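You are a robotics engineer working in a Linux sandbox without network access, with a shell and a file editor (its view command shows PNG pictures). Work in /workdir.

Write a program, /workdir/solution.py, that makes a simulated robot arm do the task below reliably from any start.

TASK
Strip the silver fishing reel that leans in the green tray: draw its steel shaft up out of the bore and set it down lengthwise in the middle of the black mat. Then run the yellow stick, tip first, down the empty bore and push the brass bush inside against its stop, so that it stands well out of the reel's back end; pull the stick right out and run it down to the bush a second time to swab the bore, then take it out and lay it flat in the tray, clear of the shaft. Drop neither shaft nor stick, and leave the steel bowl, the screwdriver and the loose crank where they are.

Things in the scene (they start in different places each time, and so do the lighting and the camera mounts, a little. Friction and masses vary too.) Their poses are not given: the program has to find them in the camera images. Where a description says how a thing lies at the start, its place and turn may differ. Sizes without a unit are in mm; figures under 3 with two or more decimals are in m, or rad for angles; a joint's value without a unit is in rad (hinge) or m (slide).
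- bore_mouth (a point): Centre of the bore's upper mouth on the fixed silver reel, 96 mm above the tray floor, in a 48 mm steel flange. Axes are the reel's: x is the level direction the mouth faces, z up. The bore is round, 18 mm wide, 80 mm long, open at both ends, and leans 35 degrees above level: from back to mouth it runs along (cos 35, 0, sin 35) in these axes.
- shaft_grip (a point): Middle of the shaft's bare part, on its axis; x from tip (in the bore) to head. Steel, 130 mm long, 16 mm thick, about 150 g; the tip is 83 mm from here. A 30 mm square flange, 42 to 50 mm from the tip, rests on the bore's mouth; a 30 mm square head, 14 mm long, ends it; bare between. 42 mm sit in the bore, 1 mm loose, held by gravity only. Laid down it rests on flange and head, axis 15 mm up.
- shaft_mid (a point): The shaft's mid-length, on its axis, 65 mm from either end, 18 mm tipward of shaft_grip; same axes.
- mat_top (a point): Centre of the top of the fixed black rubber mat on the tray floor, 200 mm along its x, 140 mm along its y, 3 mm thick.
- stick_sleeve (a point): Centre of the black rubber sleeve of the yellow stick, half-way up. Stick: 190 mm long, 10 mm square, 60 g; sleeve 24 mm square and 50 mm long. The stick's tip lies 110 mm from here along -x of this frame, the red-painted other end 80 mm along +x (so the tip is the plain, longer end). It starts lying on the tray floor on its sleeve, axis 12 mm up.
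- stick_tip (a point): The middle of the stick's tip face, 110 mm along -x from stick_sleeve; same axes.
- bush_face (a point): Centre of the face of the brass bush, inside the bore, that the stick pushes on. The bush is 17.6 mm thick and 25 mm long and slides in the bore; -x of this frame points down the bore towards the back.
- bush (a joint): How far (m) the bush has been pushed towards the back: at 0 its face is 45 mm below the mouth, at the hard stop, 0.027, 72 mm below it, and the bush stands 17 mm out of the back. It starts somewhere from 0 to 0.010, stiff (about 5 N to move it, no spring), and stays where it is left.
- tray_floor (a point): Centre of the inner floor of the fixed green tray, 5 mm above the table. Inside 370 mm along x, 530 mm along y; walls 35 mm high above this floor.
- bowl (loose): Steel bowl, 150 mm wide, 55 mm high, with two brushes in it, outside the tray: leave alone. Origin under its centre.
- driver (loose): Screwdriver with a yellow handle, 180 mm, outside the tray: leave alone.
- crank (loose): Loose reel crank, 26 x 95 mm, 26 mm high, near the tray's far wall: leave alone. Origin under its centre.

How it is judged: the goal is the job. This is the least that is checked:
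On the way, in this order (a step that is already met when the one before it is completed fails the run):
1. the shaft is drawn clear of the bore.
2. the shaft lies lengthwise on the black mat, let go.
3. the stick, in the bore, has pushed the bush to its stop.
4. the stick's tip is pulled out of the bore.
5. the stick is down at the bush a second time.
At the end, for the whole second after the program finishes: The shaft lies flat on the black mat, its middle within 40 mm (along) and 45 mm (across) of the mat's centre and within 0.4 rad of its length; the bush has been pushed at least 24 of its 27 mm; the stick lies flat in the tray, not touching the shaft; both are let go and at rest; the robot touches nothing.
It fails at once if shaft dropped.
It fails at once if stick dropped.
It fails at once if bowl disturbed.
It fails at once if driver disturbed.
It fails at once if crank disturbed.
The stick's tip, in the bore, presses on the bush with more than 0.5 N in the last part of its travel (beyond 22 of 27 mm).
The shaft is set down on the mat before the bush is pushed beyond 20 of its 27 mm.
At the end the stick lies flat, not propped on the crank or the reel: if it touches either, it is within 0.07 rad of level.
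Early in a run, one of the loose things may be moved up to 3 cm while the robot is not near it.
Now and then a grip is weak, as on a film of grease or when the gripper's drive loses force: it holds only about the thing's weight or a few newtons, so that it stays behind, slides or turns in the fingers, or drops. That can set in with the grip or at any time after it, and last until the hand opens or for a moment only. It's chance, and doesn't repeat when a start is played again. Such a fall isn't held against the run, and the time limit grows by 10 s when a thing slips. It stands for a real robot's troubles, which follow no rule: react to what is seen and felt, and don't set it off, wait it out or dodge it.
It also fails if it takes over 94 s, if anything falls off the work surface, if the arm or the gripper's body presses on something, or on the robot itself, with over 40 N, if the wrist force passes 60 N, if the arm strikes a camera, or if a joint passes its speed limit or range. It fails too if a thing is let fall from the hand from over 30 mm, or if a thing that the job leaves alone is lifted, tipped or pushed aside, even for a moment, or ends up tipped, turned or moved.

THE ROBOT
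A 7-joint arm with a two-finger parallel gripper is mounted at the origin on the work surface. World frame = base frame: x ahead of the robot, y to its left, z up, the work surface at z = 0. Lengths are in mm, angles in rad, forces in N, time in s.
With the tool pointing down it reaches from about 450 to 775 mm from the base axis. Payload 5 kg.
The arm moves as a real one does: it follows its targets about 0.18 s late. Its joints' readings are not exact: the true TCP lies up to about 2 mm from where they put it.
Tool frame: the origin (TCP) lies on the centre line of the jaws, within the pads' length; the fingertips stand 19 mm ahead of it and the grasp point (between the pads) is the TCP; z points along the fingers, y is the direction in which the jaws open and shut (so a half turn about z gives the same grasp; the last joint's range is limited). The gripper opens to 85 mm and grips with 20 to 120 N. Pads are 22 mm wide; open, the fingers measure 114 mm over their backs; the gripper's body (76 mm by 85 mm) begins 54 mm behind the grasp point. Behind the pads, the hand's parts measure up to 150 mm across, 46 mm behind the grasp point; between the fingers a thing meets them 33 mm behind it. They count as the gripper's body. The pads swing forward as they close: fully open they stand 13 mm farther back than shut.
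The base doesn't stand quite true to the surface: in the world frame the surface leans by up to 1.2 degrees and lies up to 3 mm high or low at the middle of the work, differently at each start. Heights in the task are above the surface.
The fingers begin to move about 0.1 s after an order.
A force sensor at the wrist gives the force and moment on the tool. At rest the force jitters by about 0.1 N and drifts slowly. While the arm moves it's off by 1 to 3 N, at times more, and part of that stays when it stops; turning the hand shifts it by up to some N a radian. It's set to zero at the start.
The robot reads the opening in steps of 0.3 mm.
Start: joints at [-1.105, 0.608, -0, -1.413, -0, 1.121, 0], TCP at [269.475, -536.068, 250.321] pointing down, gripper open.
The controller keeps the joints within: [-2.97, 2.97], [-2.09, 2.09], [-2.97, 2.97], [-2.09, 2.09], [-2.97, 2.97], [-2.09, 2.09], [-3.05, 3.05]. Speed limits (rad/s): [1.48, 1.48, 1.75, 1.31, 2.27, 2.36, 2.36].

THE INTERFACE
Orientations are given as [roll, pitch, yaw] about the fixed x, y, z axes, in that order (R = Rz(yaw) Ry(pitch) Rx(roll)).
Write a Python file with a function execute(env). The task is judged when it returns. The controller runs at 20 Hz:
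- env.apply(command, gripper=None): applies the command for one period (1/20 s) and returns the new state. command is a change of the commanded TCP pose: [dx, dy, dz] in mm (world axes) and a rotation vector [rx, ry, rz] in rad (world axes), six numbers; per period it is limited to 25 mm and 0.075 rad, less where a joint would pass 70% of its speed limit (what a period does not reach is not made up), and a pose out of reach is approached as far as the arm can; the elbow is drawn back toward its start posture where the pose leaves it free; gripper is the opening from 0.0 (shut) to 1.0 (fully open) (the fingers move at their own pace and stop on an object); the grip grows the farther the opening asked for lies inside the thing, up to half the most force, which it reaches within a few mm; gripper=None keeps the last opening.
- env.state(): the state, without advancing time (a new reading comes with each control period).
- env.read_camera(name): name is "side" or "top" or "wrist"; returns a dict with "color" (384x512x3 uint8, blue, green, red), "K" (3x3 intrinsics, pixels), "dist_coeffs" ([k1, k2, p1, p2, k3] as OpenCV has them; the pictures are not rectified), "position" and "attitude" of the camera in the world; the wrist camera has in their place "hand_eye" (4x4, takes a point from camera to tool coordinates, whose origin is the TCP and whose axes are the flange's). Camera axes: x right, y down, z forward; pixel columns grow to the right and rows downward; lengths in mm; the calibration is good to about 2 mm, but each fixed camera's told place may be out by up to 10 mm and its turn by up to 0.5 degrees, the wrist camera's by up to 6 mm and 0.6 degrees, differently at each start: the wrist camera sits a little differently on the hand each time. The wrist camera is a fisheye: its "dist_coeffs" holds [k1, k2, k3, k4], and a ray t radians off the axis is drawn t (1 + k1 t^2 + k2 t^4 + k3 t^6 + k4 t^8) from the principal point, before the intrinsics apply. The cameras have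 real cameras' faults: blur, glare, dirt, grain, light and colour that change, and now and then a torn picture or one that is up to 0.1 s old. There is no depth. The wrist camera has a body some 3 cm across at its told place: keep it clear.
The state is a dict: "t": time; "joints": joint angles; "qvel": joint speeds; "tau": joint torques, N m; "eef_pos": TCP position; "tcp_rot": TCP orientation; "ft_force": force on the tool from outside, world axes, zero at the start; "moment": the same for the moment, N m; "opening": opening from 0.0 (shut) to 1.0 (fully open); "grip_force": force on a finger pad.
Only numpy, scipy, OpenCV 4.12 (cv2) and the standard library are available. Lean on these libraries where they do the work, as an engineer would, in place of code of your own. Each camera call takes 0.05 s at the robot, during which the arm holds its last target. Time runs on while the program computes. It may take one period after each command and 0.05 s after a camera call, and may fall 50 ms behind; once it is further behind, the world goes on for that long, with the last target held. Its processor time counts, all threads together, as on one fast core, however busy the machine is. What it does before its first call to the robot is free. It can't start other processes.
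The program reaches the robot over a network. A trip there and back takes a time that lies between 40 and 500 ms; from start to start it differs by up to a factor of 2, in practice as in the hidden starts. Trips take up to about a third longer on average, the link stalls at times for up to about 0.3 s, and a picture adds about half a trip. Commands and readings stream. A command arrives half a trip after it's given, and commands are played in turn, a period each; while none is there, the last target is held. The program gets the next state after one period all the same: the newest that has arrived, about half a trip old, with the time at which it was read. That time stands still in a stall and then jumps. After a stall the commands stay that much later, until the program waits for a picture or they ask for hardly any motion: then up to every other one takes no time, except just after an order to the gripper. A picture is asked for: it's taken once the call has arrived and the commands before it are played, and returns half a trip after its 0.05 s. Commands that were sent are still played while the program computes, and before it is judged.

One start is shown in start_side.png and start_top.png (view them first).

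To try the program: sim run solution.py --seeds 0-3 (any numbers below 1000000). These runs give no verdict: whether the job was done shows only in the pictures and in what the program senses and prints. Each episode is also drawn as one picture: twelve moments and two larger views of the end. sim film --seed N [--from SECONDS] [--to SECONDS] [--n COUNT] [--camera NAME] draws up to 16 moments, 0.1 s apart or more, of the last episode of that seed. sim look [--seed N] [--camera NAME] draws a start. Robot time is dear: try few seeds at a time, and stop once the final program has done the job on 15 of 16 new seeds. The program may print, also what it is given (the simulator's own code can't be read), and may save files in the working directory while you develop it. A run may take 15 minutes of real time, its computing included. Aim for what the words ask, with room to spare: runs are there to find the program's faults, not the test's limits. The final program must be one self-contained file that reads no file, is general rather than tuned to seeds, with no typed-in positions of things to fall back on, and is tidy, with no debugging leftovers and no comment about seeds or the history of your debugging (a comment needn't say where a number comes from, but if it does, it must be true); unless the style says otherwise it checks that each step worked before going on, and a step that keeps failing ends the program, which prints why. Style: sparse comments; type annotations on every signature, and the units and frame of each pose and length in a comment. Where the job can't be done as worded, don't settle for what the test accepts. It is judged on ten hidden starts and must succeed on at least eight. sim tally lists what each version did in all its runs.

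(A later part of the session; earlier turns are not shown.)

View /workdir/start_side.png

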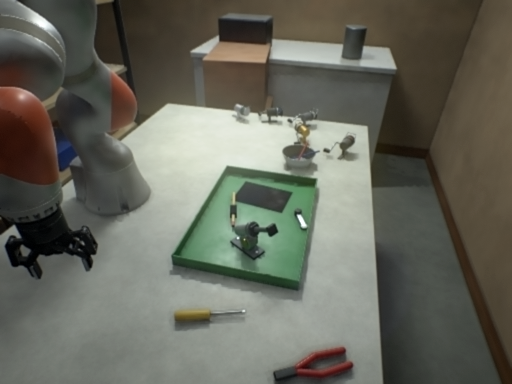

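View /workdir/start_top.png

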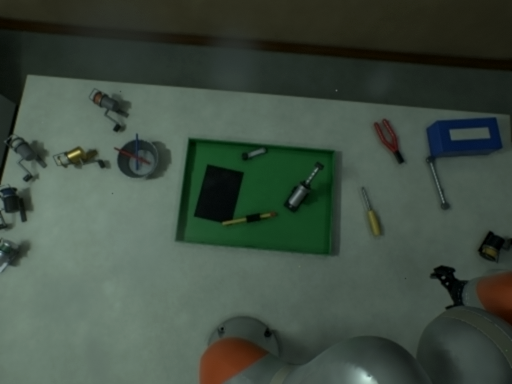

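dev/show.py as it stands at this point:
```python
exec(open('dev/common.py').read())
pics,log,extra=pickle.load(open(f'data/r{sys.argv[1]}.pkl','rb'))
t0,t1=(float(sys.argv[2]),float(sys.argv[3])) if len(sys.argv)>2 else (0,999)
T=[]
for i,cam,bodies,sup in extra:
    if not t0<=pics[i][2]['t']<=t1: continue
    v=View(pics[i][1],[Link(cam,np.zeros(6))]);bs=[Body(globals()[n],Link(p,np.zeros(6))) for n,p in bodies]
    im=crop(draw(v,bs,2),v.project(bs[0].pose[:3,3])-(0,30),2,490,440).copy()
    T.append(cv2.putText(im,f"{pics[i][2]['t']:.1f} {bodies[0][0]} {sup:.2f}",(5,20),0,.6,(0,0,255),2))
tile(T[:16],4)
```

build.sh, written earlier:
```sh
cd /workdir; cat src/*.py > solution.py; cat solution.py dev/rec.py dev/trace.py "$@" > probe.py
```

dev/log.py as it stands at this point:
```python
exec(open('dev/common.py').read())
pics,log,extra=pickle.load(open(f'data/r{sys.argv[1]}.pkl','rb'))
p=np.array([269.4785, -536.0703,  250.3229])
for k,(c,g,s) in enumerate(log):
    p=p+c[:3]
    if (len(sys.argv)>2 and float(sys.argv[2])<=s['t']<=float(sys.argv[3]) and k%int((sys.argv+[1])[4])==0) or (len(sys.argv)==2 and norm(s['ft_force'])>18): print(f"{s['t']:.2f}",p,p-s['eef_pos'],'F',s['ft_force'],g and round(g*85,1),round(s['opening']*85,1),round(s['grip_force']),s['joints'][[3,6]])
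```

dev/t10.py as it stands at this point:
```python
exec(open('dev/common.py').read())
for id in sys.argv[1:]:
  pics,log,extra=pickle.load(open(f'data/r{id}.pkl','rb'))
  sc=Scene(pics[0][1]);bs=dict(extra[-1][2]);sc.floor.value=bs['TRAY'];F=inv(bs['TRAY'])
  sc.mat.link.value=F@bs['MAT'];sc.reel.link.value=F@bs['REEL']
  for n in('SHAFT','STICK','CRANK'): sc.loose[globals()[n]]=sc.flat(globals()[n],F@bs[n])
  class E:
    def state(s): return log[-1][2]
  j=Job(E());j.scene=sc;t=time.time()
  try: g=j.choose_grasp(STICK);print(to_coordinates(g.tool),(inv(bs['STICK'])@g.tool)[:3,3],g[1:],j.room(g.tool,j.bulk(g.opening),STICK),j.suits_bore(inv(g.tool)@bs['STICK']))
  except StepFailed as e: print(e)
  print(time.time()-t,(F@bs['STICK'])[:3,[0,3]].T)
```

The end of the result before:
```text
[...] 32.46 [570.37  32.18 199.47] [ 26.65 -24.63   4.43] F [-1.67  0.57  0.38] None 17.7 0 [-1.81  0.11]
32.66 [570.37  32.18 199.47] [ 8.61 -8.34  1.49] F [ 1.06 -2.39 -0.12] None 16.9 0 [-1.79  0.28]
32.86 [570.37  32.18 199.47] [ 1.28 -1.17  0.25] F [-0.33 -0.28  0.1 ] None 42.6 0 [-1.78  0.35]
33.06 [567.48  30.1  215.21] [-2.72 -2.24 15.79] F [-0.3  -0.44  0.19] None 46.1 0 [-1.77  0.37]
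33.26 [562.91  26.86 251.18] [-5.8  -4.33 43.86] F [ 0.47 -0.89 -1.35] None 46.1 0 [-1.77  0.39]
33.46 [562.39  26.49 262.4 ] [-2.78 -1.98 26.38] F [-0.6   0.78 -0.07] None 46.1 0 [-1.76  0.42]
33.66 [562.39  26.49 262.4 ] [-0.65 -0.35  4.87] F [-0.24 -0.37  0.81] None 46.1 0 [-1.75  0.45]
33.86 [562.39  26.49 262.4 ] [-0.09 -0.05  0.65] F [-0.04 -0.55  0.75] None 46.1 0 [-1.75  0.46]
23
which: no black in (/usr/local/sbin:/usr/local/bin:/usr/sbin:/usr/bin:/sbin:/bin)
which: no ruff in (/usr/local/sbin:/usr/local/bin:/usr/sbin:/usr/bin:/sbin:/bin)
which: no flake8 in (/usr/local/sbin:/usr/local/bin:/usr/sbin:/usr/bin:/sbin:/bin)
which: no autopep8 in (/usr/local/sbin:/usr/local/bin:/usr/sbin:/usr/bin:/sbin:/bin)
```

```bash
cd /workdir; echo "_hook('enter',1,30,36,10)" > /tmp/h.py; sh dev/build.sh dev/fault.py /tmp/h.py; sim run probe.py --seeds 11 | cut -c1-190 | grep -v "has_slipped: False\|sig 4.0"; awk 'length>120{print FILENAME":"FNR": "$0}' src/*.py
```

```text
seed 11: stopped at 94.01 s: out of time (94.01 s, 4.88 s of it while the program computed)
  peaks (forces smoothed over 0.04 s; joint_speed as a share of its limit): {'wrist_N': 26.6, 'joint_speed': 0.58}
  printed:
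      5.9-  6.2 cpu0.28 find_reel: [ 589.68 -173.07   98.87] 0.23 sup 0.77 mount [-2.64 -4.3  -3.67  0.11 -0.08 -0.53]
      6.2-  6.5 cpu0.29 best_fit: stick sup 0.90 sig 20.0/0.0 dev [ 2.05 -3.83  0.   -0.    0.   -1.05]
      6.6-  6.6 cpu0.02 choose_grasp: [ 639.11 -165.64  126.5     0.04   -0.2     0.23] w 16.0 open 38.0 room 22 cam@tip False
      8.8-  8.8 cpu0.02 best_fit: shaft sup 0.90 sig 0.3/0.4 dev [-0.15 -0.44 -0.11  1.16 -0.39  0.14]
      8.9-  8.9 cpu0.01 choose_grasp: [ 639.32 -165.33  126.41    0.05   -0.21    0.24] w 16.0 open 38.0 room 22 cam@tip False
     11.2- 12.2 cpu0.02 close_on: 13.7 58N F [-1.22  1.47  3.09] err [-0.02 -0.07 -0.05]
     12.5- 12.7 cpu0.01 feed: [10 40] stop=False axial 2.4 side 3.2
     16.7- 17.0 cpu0.34 best_fit: stick sup 0.46 sig 20.0/0.0 dev [-0.96 -3.9  -0.    0.    0.   -0.34]
     19.1- 20.5 cpu0.03 feed: [6.  2.5] stop=True axial 7.9 side 1.6
     22.6- 22.7 cpu0.14 choose_grasp: [429.21 210.66  22.03  -0.    -0.01   1.46] w 24.0 open 36.0 room 6 cam@tip True
     24.8- 24.8 cpu0.02 best_fit: stick sup 0.97 sig 20.0/0.0 dev [ 1.73  2.39  0.   -0.   -0.    0.27]
     24.9- 25.0 cpu0.14 choose_grasp: [429.97 207.25  21.96  -0.    -0.01   1.47] w 24.0 open 36.0 room 6 cam@tip True
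     27.5- 28.4 cpu0.02 close_on: 22.5 58N F [-2.29 -0.79 10.67] err [-0.04  0.08  0.28]
    INJECT 30.175 [458.48 115.48 178.83]
    31.0 s, pushing the bush: the fingers have lost their hold
     34.1- 34.5 cpu0.42 best_fit: stick sup 0.66 sig 20.0/0.0 dev [-5.69  1.58 -0.    0.   -0.   -1.73]
     34.5- 34.7 cpu0.11 choose_grasp: [433.84 -33.95  26.27  -0.01  -0.01  -0.12] w 10.0 open 22.0 room 22 cam@tip True
     36.1- 36.5 cpu0.42 best_fit: stick sup 0.69 sig 20.0/0.0 dev [-0.25 -0.59 -0.    0.    0.    0.61]
     36.6- 36.7 cpu0.10 choose_grasp: [433.94 -33.9   25.91  -0.01  -0.01  -0.11] w 10.0 open 22.0 room 22 cam@tip True
     39.2- 40.0 cpu0.02 close_on: 8.0 59N F [-1.22  0.18  2.99] err [-0.01  0.   -0.02]
     44.1- 44.5 cpu0.10 has_slipped: True tip in bore [17.58  0.18  9.9 ] tool dev [ 0.36 -0.14 -0.21]
     45.6- 46.7 cpu0.03 feed: [8 8] stop=True axial 10.5 side 0.6
     46.7- 46.9 cpu0.00 feed: [ 5 40] stop=False axial -14.0 side 1.3
     47.7- 48.8 cpu0.03 feed: [8 8] stop=True axial 8.3 side 0.8
     48.8- 48.9 cpu0.00 feed: [ 5 40] stop=False axial -11.9 side 0.9
     49.9- 50.9 cpu0.02 feed: [8 8] stop=True axial 7.9 side 0.6
     50.9- 51.0 cpu0.00 feed: [ 5 40] stop=False axial -11.5 side 1.1
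     51.9- 52.9 cpu0.02 feed: [8 8] stop=True axial 7.8 side 1.0
     52.9- 53.0 cpu0.00 feed: [ 5 40] stop=False axial -10.8 side 1.1
     54.0- 55.1 cpu0.03 feed: [8 8] stop=True axial 9.2 side 1.0
     55.1- 55.2 cpu0.00 feed: [ 5 40] stop=False axial -12.6 side 1.5
     56.3- 57.2 cpu0.02 feed: [8 8] stop=True axial 7.6 side 0.8
     57.2- 57.4 cpu0.00 feed: [ 5 40] stop=False axial -10.9 side 1.7
     58.4- 59.2 cpu0.02 feed: [8 8] stop=True axial 8.5 side 0.7
     59.2- 59.4 cpu0.00 feed: [ 5 40] stop=False axial -11.7 side 0.3
     59.4- 59.6 cpu0.01 feed: [12.52 60.  ] stop=False axial 0.7 side 0.6
     60.0- 60.5 cpu0.10 has_slipped: True tip in bore [16.99  0.2   0.57] tool dev [ 0.87 -0.58 -0.28]
     67.3- 70.1 cpu0.06 feed: [6.  2.5] stop=True axial 3.8 side 1.7
     72.0- 72.0 cpu0.02 best_fit: stick sup 1.00 sig 20.0/0.0 dev [-2.28  0.79 -0.    0.   -0.   -0.47]
    72.0 s, pushing the bush: the stick's tip did not find the bore, and it has been laid down
     72.0- 72.1 cpu0.03 choose_grasp: [666.33 128.87  26.52  -0.35   0.    -1.6 ] w 24.0 open 46.0 room 14 cam@tip True
     73.4- 73.4 cpu0.02 best_fit: stick sup 0.99 sig 20.0/0.0 dev [ 0.01 -0.02  0.    0.   -0.    0.03]
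     73.5- 73.5 cpu0.03 choose_grasp: [666.35 128.87  26.52  -0.35   0.    -1.6 ] w 24.0 open 46.0 room 14 cam@tip True
     76.0- 76.9 cpu0.03 close_on: 22.2 58N F [-1.38  1.25  6.41] err [-0.1  -0.04 -0.14]
     82.2- 86.1 cpu0.09 feed: [38.  40.  27.5 18.   8.5  5. ] stop=True axial 17.3 side 2.4
    saved data/r75046.pkl
seed 11 drawn, picture: /workdir/pics/film_22_11.png
1 run
src/b_models.py:63: REEL_PARTS = [Rod((-10, 0), 24, BORE, 1.5), Rod((-80, -9), 18, BORE, 1), Box((-85, 26), (-25, 25), (-96, -88), bevel=1.5)]
src/b_models.py:64: REEL = Shape([*REEL_PARTS, Rod((-23, 21), 27, flat_pose(-22, 0, -60, np.pi / 2)), Rod((20, 32), 11, flat_pose(-22, 0, -60, np.pi / 2))], REEL_PARTS)
src/c_vision.py:97:         outlines, _ = cv2.findContours((green > share * level).astype(np.uint8), cv2.RETR_EXTERNAL, cv2.CHAIN_APPROX_NONE)
src/c_vision.py:136:             return seen * np.clip((np.minimum(red, green) - blue - 0.5 * np.abs(green - red)) / (green + 20) / 0.25, 0, 1)
src/c_vision.py:142:         amount = 1.4 - 1.8 * greenness(colours) / max(np.median(greenness(colours)[seen if seen.any() else self.inside]), 0.05)
src/c_vision.py:152:     def search(self, pattern: Pattern, headings: Array, height: float, allowed: Array | None = None) -> tuple[float, Pose]:
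src/c_vision.py:155:         cells = np.ceil(max(np.hypot(max(-p[0], p[1]), p[3]) for patches in pattern.values() for p in patches) / self.CELL)
src/c_vision.py:219:         peaks = middle * ((middle > strength[:, 2:-4]) & (middle >= strength[:, 4:-2])) * np.exp(-(offsets[3:-3] / reach) ** 2)
src/c_vision.py:244:         pull = self.planes @ camera[:3, :3].T * self.view.matrix[0, 0] / norm(world - camera[:3, 3], axis=1, keepdims=True)
src/d_arm.py:78:     return np.array([norm(tool[:2, 3]), ARC_RADIUS * bearing(tool), tool[2, 3], *lean[:2], heading_of(pose(rotvec=-lean) @ tool)])
src/d_arm.py:97:                       *pair(20, 0, 42, (-70, -46)), Box((-20, 20), (-70, 70), (-110, -62)), Box((-38, 38), (-43, 43), (-150, -54)),
src/d_arm.py:134:         self.state = self.env.apply(difference(self.target, target), None if opening is None else opening / FULL_OPENING)
src/d_arm.py:178:                 before, joints = joints, follow(joints, from_coordinates(knot), POSTURE_PULL * duration / count / PERIOD)
src/d_arm.py:183:         tracks = [np.convolve(np.interp(clock, times, track), np.ones(ramp) / ramp, "valid") for track in np.transpose(knots)]
src/d_arm.py:186:     def move(self, *waypoints: Pose, speed: float = TRAVEL_SPEED, opening: float | None = None, tolerance: float = 0.3) -> None:
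src/e_scene.py:83:             self.mat = fixed[1] = self.flat(MAT, Plan(view, self.floor.value).search(MAT_PATTERN, HALF_TURN, MAT_THICKNESS)[1])
src/e_scene.py:84:         mapping = len(self.key_views) < KEY_VIEWS and all(separation(tool, key.chain[0].value) > 30 for key in self.key_views)
src/e_scene.py:100:         return [self.mount, self.pads, self.floor, self.mat.link, self.reel.link, *(view.chain[0] for view in self.key_views)]
src/e_scene.py:156:         return Plan(view, self.floor.value, [body for body in self.bodies if body.shape not in (TRAY, MAT, part)], self.mat)
src/e_scene.py:185:             score, place = plan.search(GLEAM_PATTERN, FULL_TURN, 0, self.on_mat(np.dstack([plan.x, plan.y, 0 * plan.x])))
src/e_scene.py:210:                 yield RARE, Body(part, tool, Link(grip @ pose(rotvec=(0, turn, 0)) @ pose((slide, 0, 0)), SLIPPED_SIGMA))
src/e_scene.py:267:         for along, half_width in [(along, 5) for along in np.linspace(*STICK.ends[:, 0], 11)] + [(-20, 12), (0, 35), (20, 12)]:
src/e_scene.py:269:                      for centre, ray, half, size in zip((x, y), (np.cos(heading), np.sin(heading)), TRAY_HALF, room.shape)]
```

```bash
cd /workdir; python3 dev/show.py 75046 33 68; python3 dev/log.py 75046 38.5 47 5 | cut -c1-150
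```

View /workdir/m.png

```text
38.70 [433.28 -23.33  29.92] [ 0.08 -0.04 -6.73] F [ 0.29 -0.43  0.44] None 22.0 0 [-2.03  0.03]
38.95 [433.32 -23.35  25.92] [ 0.05 -0.03 -4.86] F [0.25 0.45 0.36] None 22.0 0 [-2.03  0.03]
39.20 [433.32 -23.35  25.92] [ 0.03 -0.01 -0.73] F [0.52 0.1  0.33] None 22.0 0 [-2.03  0.03]
39.43 [433.32 -23.35  25.92] [ 0.01 -0.   -0.06] F [-0.13  0.2   0.46] 12.0 22.0 0 [-2.03  0.03]
39.69 [433.32 -23.35  25.92] [ 0.01 -0.   -0.  ] F [ 0.08 -0.02  0.46] 4.5 13.4 0 [-2.03  0.03]
39.95 [433.32 -23.35  25.93] [ 0.   -0.01 -0.02] F [-0.89  0.12  3.81] None 8.0 59 [-2.03  0.03]
40.63 [433.32 -23.35  41.11] [ 0.01 -0.01 15.11] F [-0.28  0.39  2.25] None 8.0 59 [-2.03  0.03]
40.88 [433.32 -23.35 116.57] [ 0.08 -0.02 74.89] F [-0.46  0.17 -1.37] None 8.0 59 [-2.03  0.03]
41.13 [438.86 -24.63 169.8 ] [ 4.5  -1.28 64.61] F [ 0.9   0.61 -0.1 ] None 8.0 59 [-2.03  0.04]
41.38 [468.19 -31.88 179.82] [28.9  -7.24 19.62] F [-0.67  0.03  0.91] None 8.0 59 [-2.    0.08]
41.63 [504.61 -41.91 189.49] [ 40.78 -11.25  11.99] F [ 0.69 -1.65 -0.29] None 8.0 59 [-1.96  0.24]
41.88 [540.83 -53.02 199.16] [ 41.89 -12.92  11.47] F [-1.23 -0.47 -1.11] None 8.0 59 [-1.9   0.47]
42.13 [576.82 -65.22 208.84] [ 41.72 -14.2   11.41] F [-0.69  1.18 -1.81] None 8.0 59 [-1.84  0.71]
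42.38 [612.56 -78.5  218.51] [ 41.42 -15.47  11.39] F [-1.04 -0.14 -0.69] None 8.0 59 [-1.78  0.94]
42.63 [648.02 -92.86 228.18] [ 41.08 -16.71  11.36] F [-0.85 -1.71 -0.27] None 8.0 59 [-1.72  1.17]
42.88 [ 683.19 -108.29  237.85] [ 40.7  -17.94  11.34] F [-1.43  1.25  1.36] None 8.0 59 [-1.65  1.41]
43.13 [ 717.83 -124.68  246.9 ] [ 40.1  -19.07  10.73] F [-0.5   0.6  -1.67] None 8.0 59 [-1.58  1.65]
43.38 [ 729.71 -135.83  224.99] [ 17.73 -14.17 -19.03] F [-1.15 -1.62  1.28] None 8.0 59 [-1.5   1.88]
43.63 [ 723.13 -138.07  209.51] [ -4.28  -4.47 -18.42] F [-0.55 -1.29 -0.44] None 8.0 59 [-1.49  1.99]
43.88 [ 723.13 -138.07  209.51] [-0.82 -0.43 -2.03] F [-1.19  0.06 -0.95] None 8.0 59 [-1.51  1.99]
44.60 [ 722.23 -138.33  209.11] [-0.88 -0.26 -0.36] F [-0.83  0.32 -0.36] None 8.0 59 [-1.51  2.02]
44.84 [ 710.92 -141.43  204.1 ] [-11.14  -3.14  -4.85] F [-0.91 -0.14 -0.66] None 8.0 59 [-1.52  2.01]
45.10 [ 710.27 -141.6   203.82] [-7.31 -2.14 -2.86] F [ 0.01  0.58 -0.14] None 8.0 59 [-1.56  1.94]
45.35 [ 710.27 -141.6   203.82] [-0.77 -0.12 -0.01] F [-0.93 -0.27 -0.73] None 8.0 59 [-1.61  1.85]
45.60 [ 710.27 -141.6   203.82] [-0.02 -0.01  0.06] F [-0.67 -0.33 -0.97] None 8.0 59 [-1.61  1.86]
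45.84 [ 708.69 -142.01  202.66] [-1.55 -0.41 -1.11] F [-0.55 -0.35 -1.26] None 8.0 59 [-1.61  1.88]
46.10 [ 707.43 -142.33  201.73] [-2.2  -0.58 -1.59] F [-0.28 -0.   -0.47] None 8.0 59 [-1.61  1.89]
46.35 [ 705.85 -142.73  200.57] [-2.43 -0.64 -1.75] F [-0.54 -0.31 -0.64] None 8.0 59 [-1.62  1.91]
46.60 [ 704.27 -143.13  199.41] [-2.65 -0.68 -1.92] F [2.23 0.83 1.02] None 8.0 59 [-1.62  1.92]
46.85 [ 710.92 -141.44  204.29] [4.6  1.25 2.98] F [16.33  4.51 10.05] None 8.0 59 [-1.63  1.93]
```

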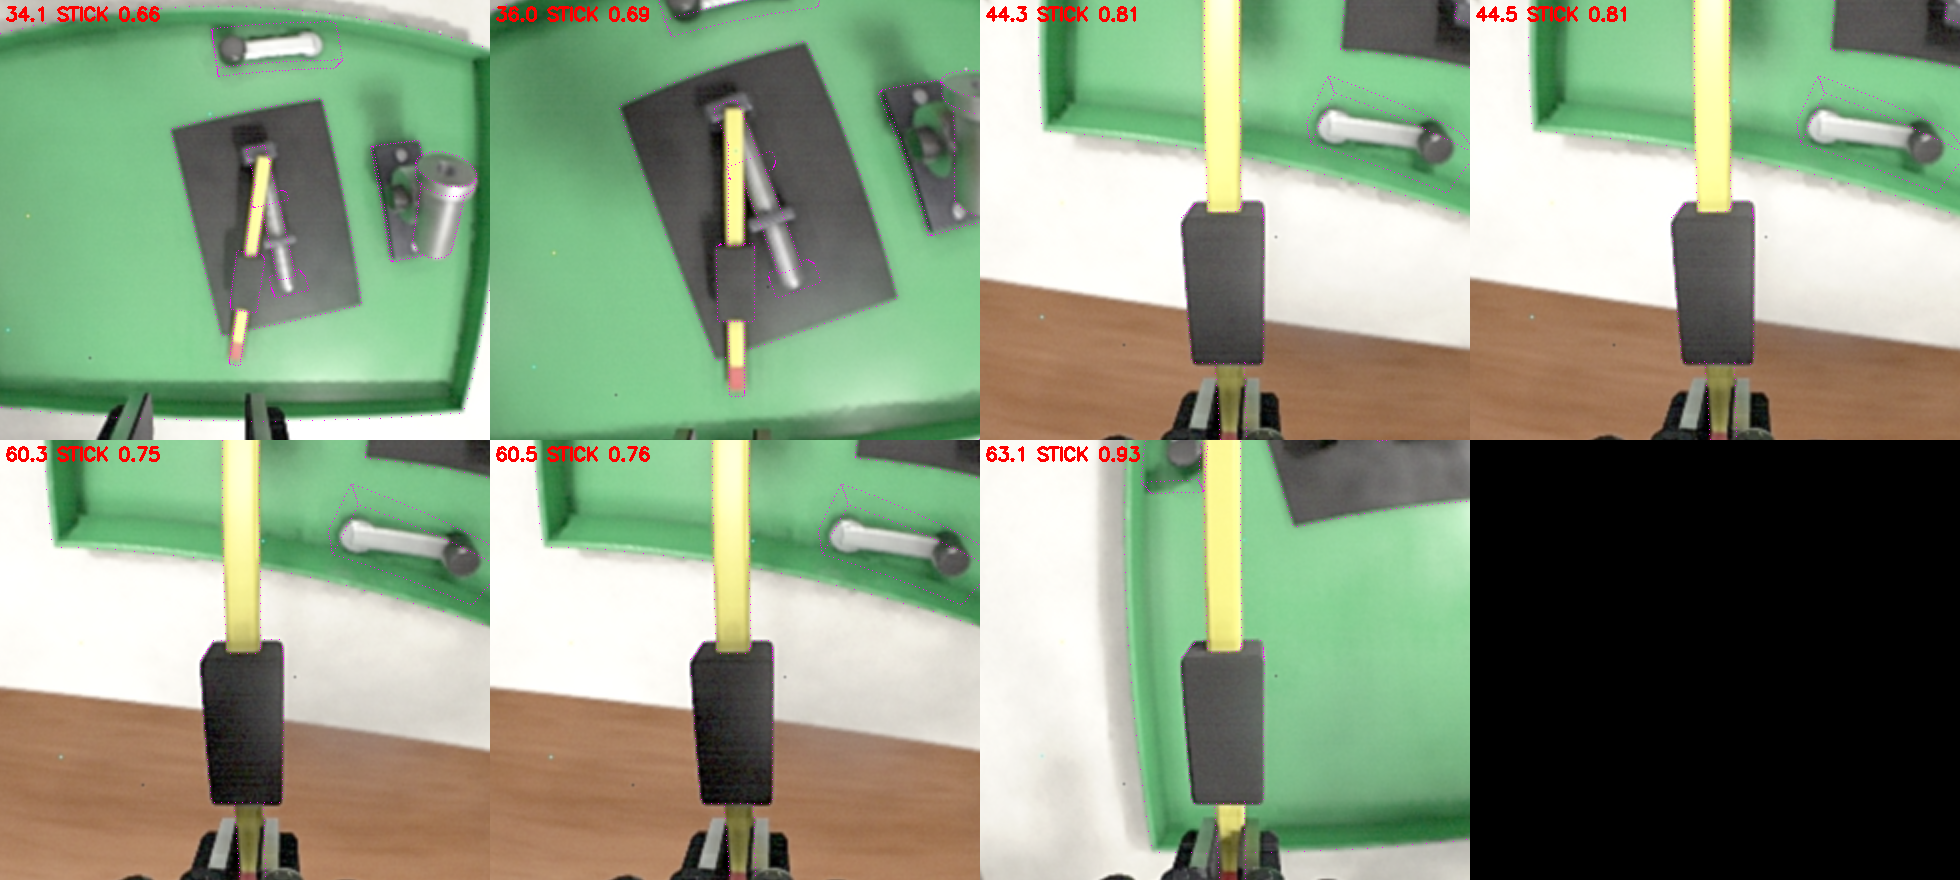

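```bash
cd /workdir; cat > dev/t11.py <<'E'
exec(open('dev/common.py').read())
Z=np.zeros(6)
for id in sys.argv[1:]:
  pics,log,extra=pickle.load(open(f'data/r{id}.pkl','rb'));print(id)
  B=dict(extra[-1][2])['REEL']@BORE
  S=[x[2] for x in log];F=np.array([s['ft_force'] for s in S]);M=np.array([s['moment'] for s in S]);ax=F@B[:3,0]
  for i in range(30,len(S)-8):
    if ax[i]>7 and ax[i]>ax[i-8:i].max() and ax[i]>=ax[i:i+8].max() and ax[i]>.9*norm(F[i]):
      k=max(j for j in range(i) if ax[j]<1)-4
      out=[]
      for j in (min(j for j in range(k,i+1) if ax[j]-ax[k]>4),i):
        f=F[j]-F[k];m=(M[j]-M[k])*1000;p=np.array(S[j]['eef_pos'])+np.cross(f,m)/(f@f)
        pl=transform(inv(B),p);fl=B[:3,:3].T@f;out.append((fl,(pl-fl*pl[0]/fl[0])[1:]))
      print('  %.1f'%S[i]['t'],*out[0],*out[1])
  for i,cam,bodies,sup in extra:
    s=pics[i][2]
    if bodies[0][0]!='STICK' or s['grip_force']<20 or 12<s['opening']*85<18: continue
    v=View(pics[i][1],[Link(cam,Z)],Body(hand_shape(round(s['opening']*85)),Link(toolof(s),Z)));o=[Body(globals()[n],Link(p,Z)) for n,p in bodies[1:]]
    t0=transform(inv(B)@bodies[0][1],STICK.ends[0])
    if abs(t0[1])>8: continue
    r=[]
    for p in(0,.08,-.08):
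      b=Body(STICK,Link(bodies[0][1]@pose(rotvec=(0,p,0)),SLIPPED_SIGMA));fit([(v,b)],[b.link],o,(6,3,2));r.append(transform(inv(B)@b.pose,STICK.ends[0])[2])
    print('   fit %.1f'%s['t'],t0,np.array(r))
E
python3 dev/t11.py 75046 9453 20331 62233 32774 81310
```

```text
75046
  47.0 [ 6.91  0.38 -0.32] [  -5.25 -178.42] [26.79  0.66 -1.34] [  -1.61 -188.85]
  49.0 [ 5.55  0.18 -0.25] [   2.78 -177.74] [23.79  0.4  -1.76] [   0.49 -189.26]
  51.1 [ 7.03 -0.09 -0.11] [   6.16 -221.87] [23.71  0.21 -1.14] [   0.91 -192.98]
  53.1 [ 7.62 -0.52  0.36] [  15.53 -186.5 ] [22.3  -0.68 -0.41] [   6.28 -193.59]
  55.4 [ 5.74  0.87 -0.81] [ -12.49 -190.94] [27.65  1.39 -1.92] [  -3.82 -189.04]
  57.4 [ 4.96  0.24 -0.79] [  -0.9  -172.65] [13.79  0.38 -1.87] [  -0.58 -178.21]
  59.3 [ 5.7   0.25 -0.12] [  -2.81 -178.6 ] [15.47  0.34 -0.4 ] [  -0.41 -184.22]
  86.3 [ 5.73 -0.14  0.6 ] [  12.43 -163.15] [25.1   2.67  2.21] [  14.21 -172.47]
   fit 44.3 [17.59  0.21  9.99] [19.13 21.19 20.55]
   fit 44.5 [17.58  0.18  9.9 ] [18.72 20.8  20.7 ]
   fit 60.3 [16.69  0.47  4.07] [5.03 2.76 2.49]
   fit 60.5 [16.99  0.2   0.57] [4.78 2.19 3.15]
   fit 80.0 [18.05 -0.61 -1.63] [-2.29 -2.3  -2.62]
   fit 86.8 [-72.6   -0.    -1.62] [-1.77 -1.64 -2.1 ]
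   fit 87.6 [-63.02  -0.17  -1.55] [-1.75 -1.64 -1.99]
   fit 89.7 [17.39 -0.28 -1.97] [-2.49 -2.51 -2.59]
9453
  49.7 [4.19 0.06 0.84] [ -89.3  -211.09] [19.46 -1.12  2.63] [ -76.72 -168.36]
  58.7 [ 4.62 -0.52  0.49] [ -71.83 -148.2 ] [24.16 -1.16  3.3 ] [ -73.82 -159.8 ]
   fit 43.6 [18.73 -0.28 -0.18] [-0.52 -0.47 -0.5 ]
   fit 50.1 [-72.62  -0.72  -1.82] [-1.34 -1.25 -1.51]
   fit 50.9 [-62.99  -0.78  -1.56] [-0.93 -0.86 -1.18]
   fit 52.9 [17.75 -0.26 -0.58] [-0.76 -0.72 -0.82]
   fit 59.0 [-72.62  -0.72  -1.69] [-1.25 -1.11 -1.44]
   fit 59.8 [-63.05  -0.8   -1.45] [-0.75 -0.66 -0.89]
   fit 61.9 [17.74 -0.35 -0.62] [-0.82 -0.79 -0.87]
20331
  38.6 [6.01 0.71 0.37] [   9.08 -165.66] [17.9   2.35  1.15] [  14.22 -178.6 ]
  47.2 [5.   0.58 0.22] [  17.48 -196.28] [16.11  1.85  1.08] [  15.26 -188.99]
   fit 32.8 [18.15 -0.09 -1.02] [-0.64 -0.45 -0.83]
   fit 38.9 [-72.74  -0.48  -0.88] [-2.01 -1.72 -2.29]
   fit 39.7 [-62.85  -0.32  -0.  ] [-1.19 -1.34 -2.05]
   fit 42.0 [17.83 -0.21 -0.89] [-0.56 -0.33 -0.72]
   fit 47.4 [-72.6   -0.51  -1.12] [-2.39 -2.01 -2.8 ]
   fit 48.1 [-62.72  -0.29  -0.1 ] [-1.5  -1.31 -2.08]
   fit 50.1 [17.79 -0.13 -1.11] [-0.71 -0.64 -0.92]
62233
  37.4 [ 5.36 -0.04  0.37] [  45.52 -165.47] [20.5   2.18  2.5 ] [  42.29 -166.63]
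  46.6 [4.65 0.17 1.02] [  48.7  -164.73] [25.13  1.71  3.14] [  44.13 -168.16]
   fit 31.2 [17.11  0.59 -3.19] [-3.16 -3.04 -3.35]
   fit 37.7 [-72.81  -0.01  -1.  ] [-0.52 -0.12 -1.1 ]
   fit 38.5 [-63.25   0.2   -1.28] [-1.52 -1.05 -1.83]
   fit 40.6 [17.47  0.13 -3.43] [-3.32 -3.26 -3.42]
   fit 46.9 [-72.84   0.32  -1.06] [-0.56 -0.17 -1.1 ]
   fit 47.7 [-63.3    0.24  -1.17] [-1.37 -0.98 -1.69]
   fit 49.8 [17.65  0.22 -3.36] [-3.26 -3.11 -3.34]
32774
  54.8 [ 4.82 -0.42  1.12] [ -69.53 -173.89] [20.95 -1.92  2.94] [ -75.76 -161.26]
  63.4 [ 5.46 -0.47  0.65] [ -79.48 -169.5 ] [19.02 -1.32  2.29] [ -73.28 -161.9 ]
   fit 48.7 [18.51 -0.25  0.76] [-0.36 -0.29 -0.24]
   fit 55.1 [-72.38  -0.05  -1.91] [-0.5  -0.53 -0.64]
   fit 56.0 [-62.78  -0.2   -1.8 ] [-1.16 -0.89 -1.62]
   fit 58.0 [17.73  0.36 -0.09] [-1.15 -1.16 -1.17]
   fit 63.8 [-72.28  -0.33  -1.71] [-0.39 -0.49 -0.79]
   fit 64.6 [-62.65  -0.34  -1.66] [-0.24 -0.15 -1.08]
   fit 66.6 [18.04 -0.17  0.21] [-0.79 -0.76 -0.76]
   fit 69.1 [-98.43   0.04 141.91] [141.76 141.7  141.7 ]
81310
  39.5 [4.62 0.19 1.43] [ -54.4  -201.69] [21.59 -1.46  3.08] [ -41.4  -170.63]
  49.1 [4.17 0.93 3.61] [ -12.93 -132.62] [20.78 -0.85  4.09] [ -40.05 -167.86]
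   fit 33.1 [18.6  -2.17 -0.32] [-2.17 -2.11 -2.23]
   fit 39.9 [-72.66   0.58  -0.05] [1.7  1.89 1.24]
   fit 40.9 [-63.     0.44  -1.06] [0.71 0.13 0.27]
   fit 43.0 [17.31  0.13 -1.77] [-2.77 -2.99 -3.18]
   fit 49.6 [-73.47   0.36   1.18] [ 5.98  6.36 -9.54]
   fit 50.5 [-63.75   0.2    1.28] [ 5.34  5.63 -9.17]
   fit 52.8 [19.01 -1.07  1.19] [ 0.24  0.38 -1.76]
```

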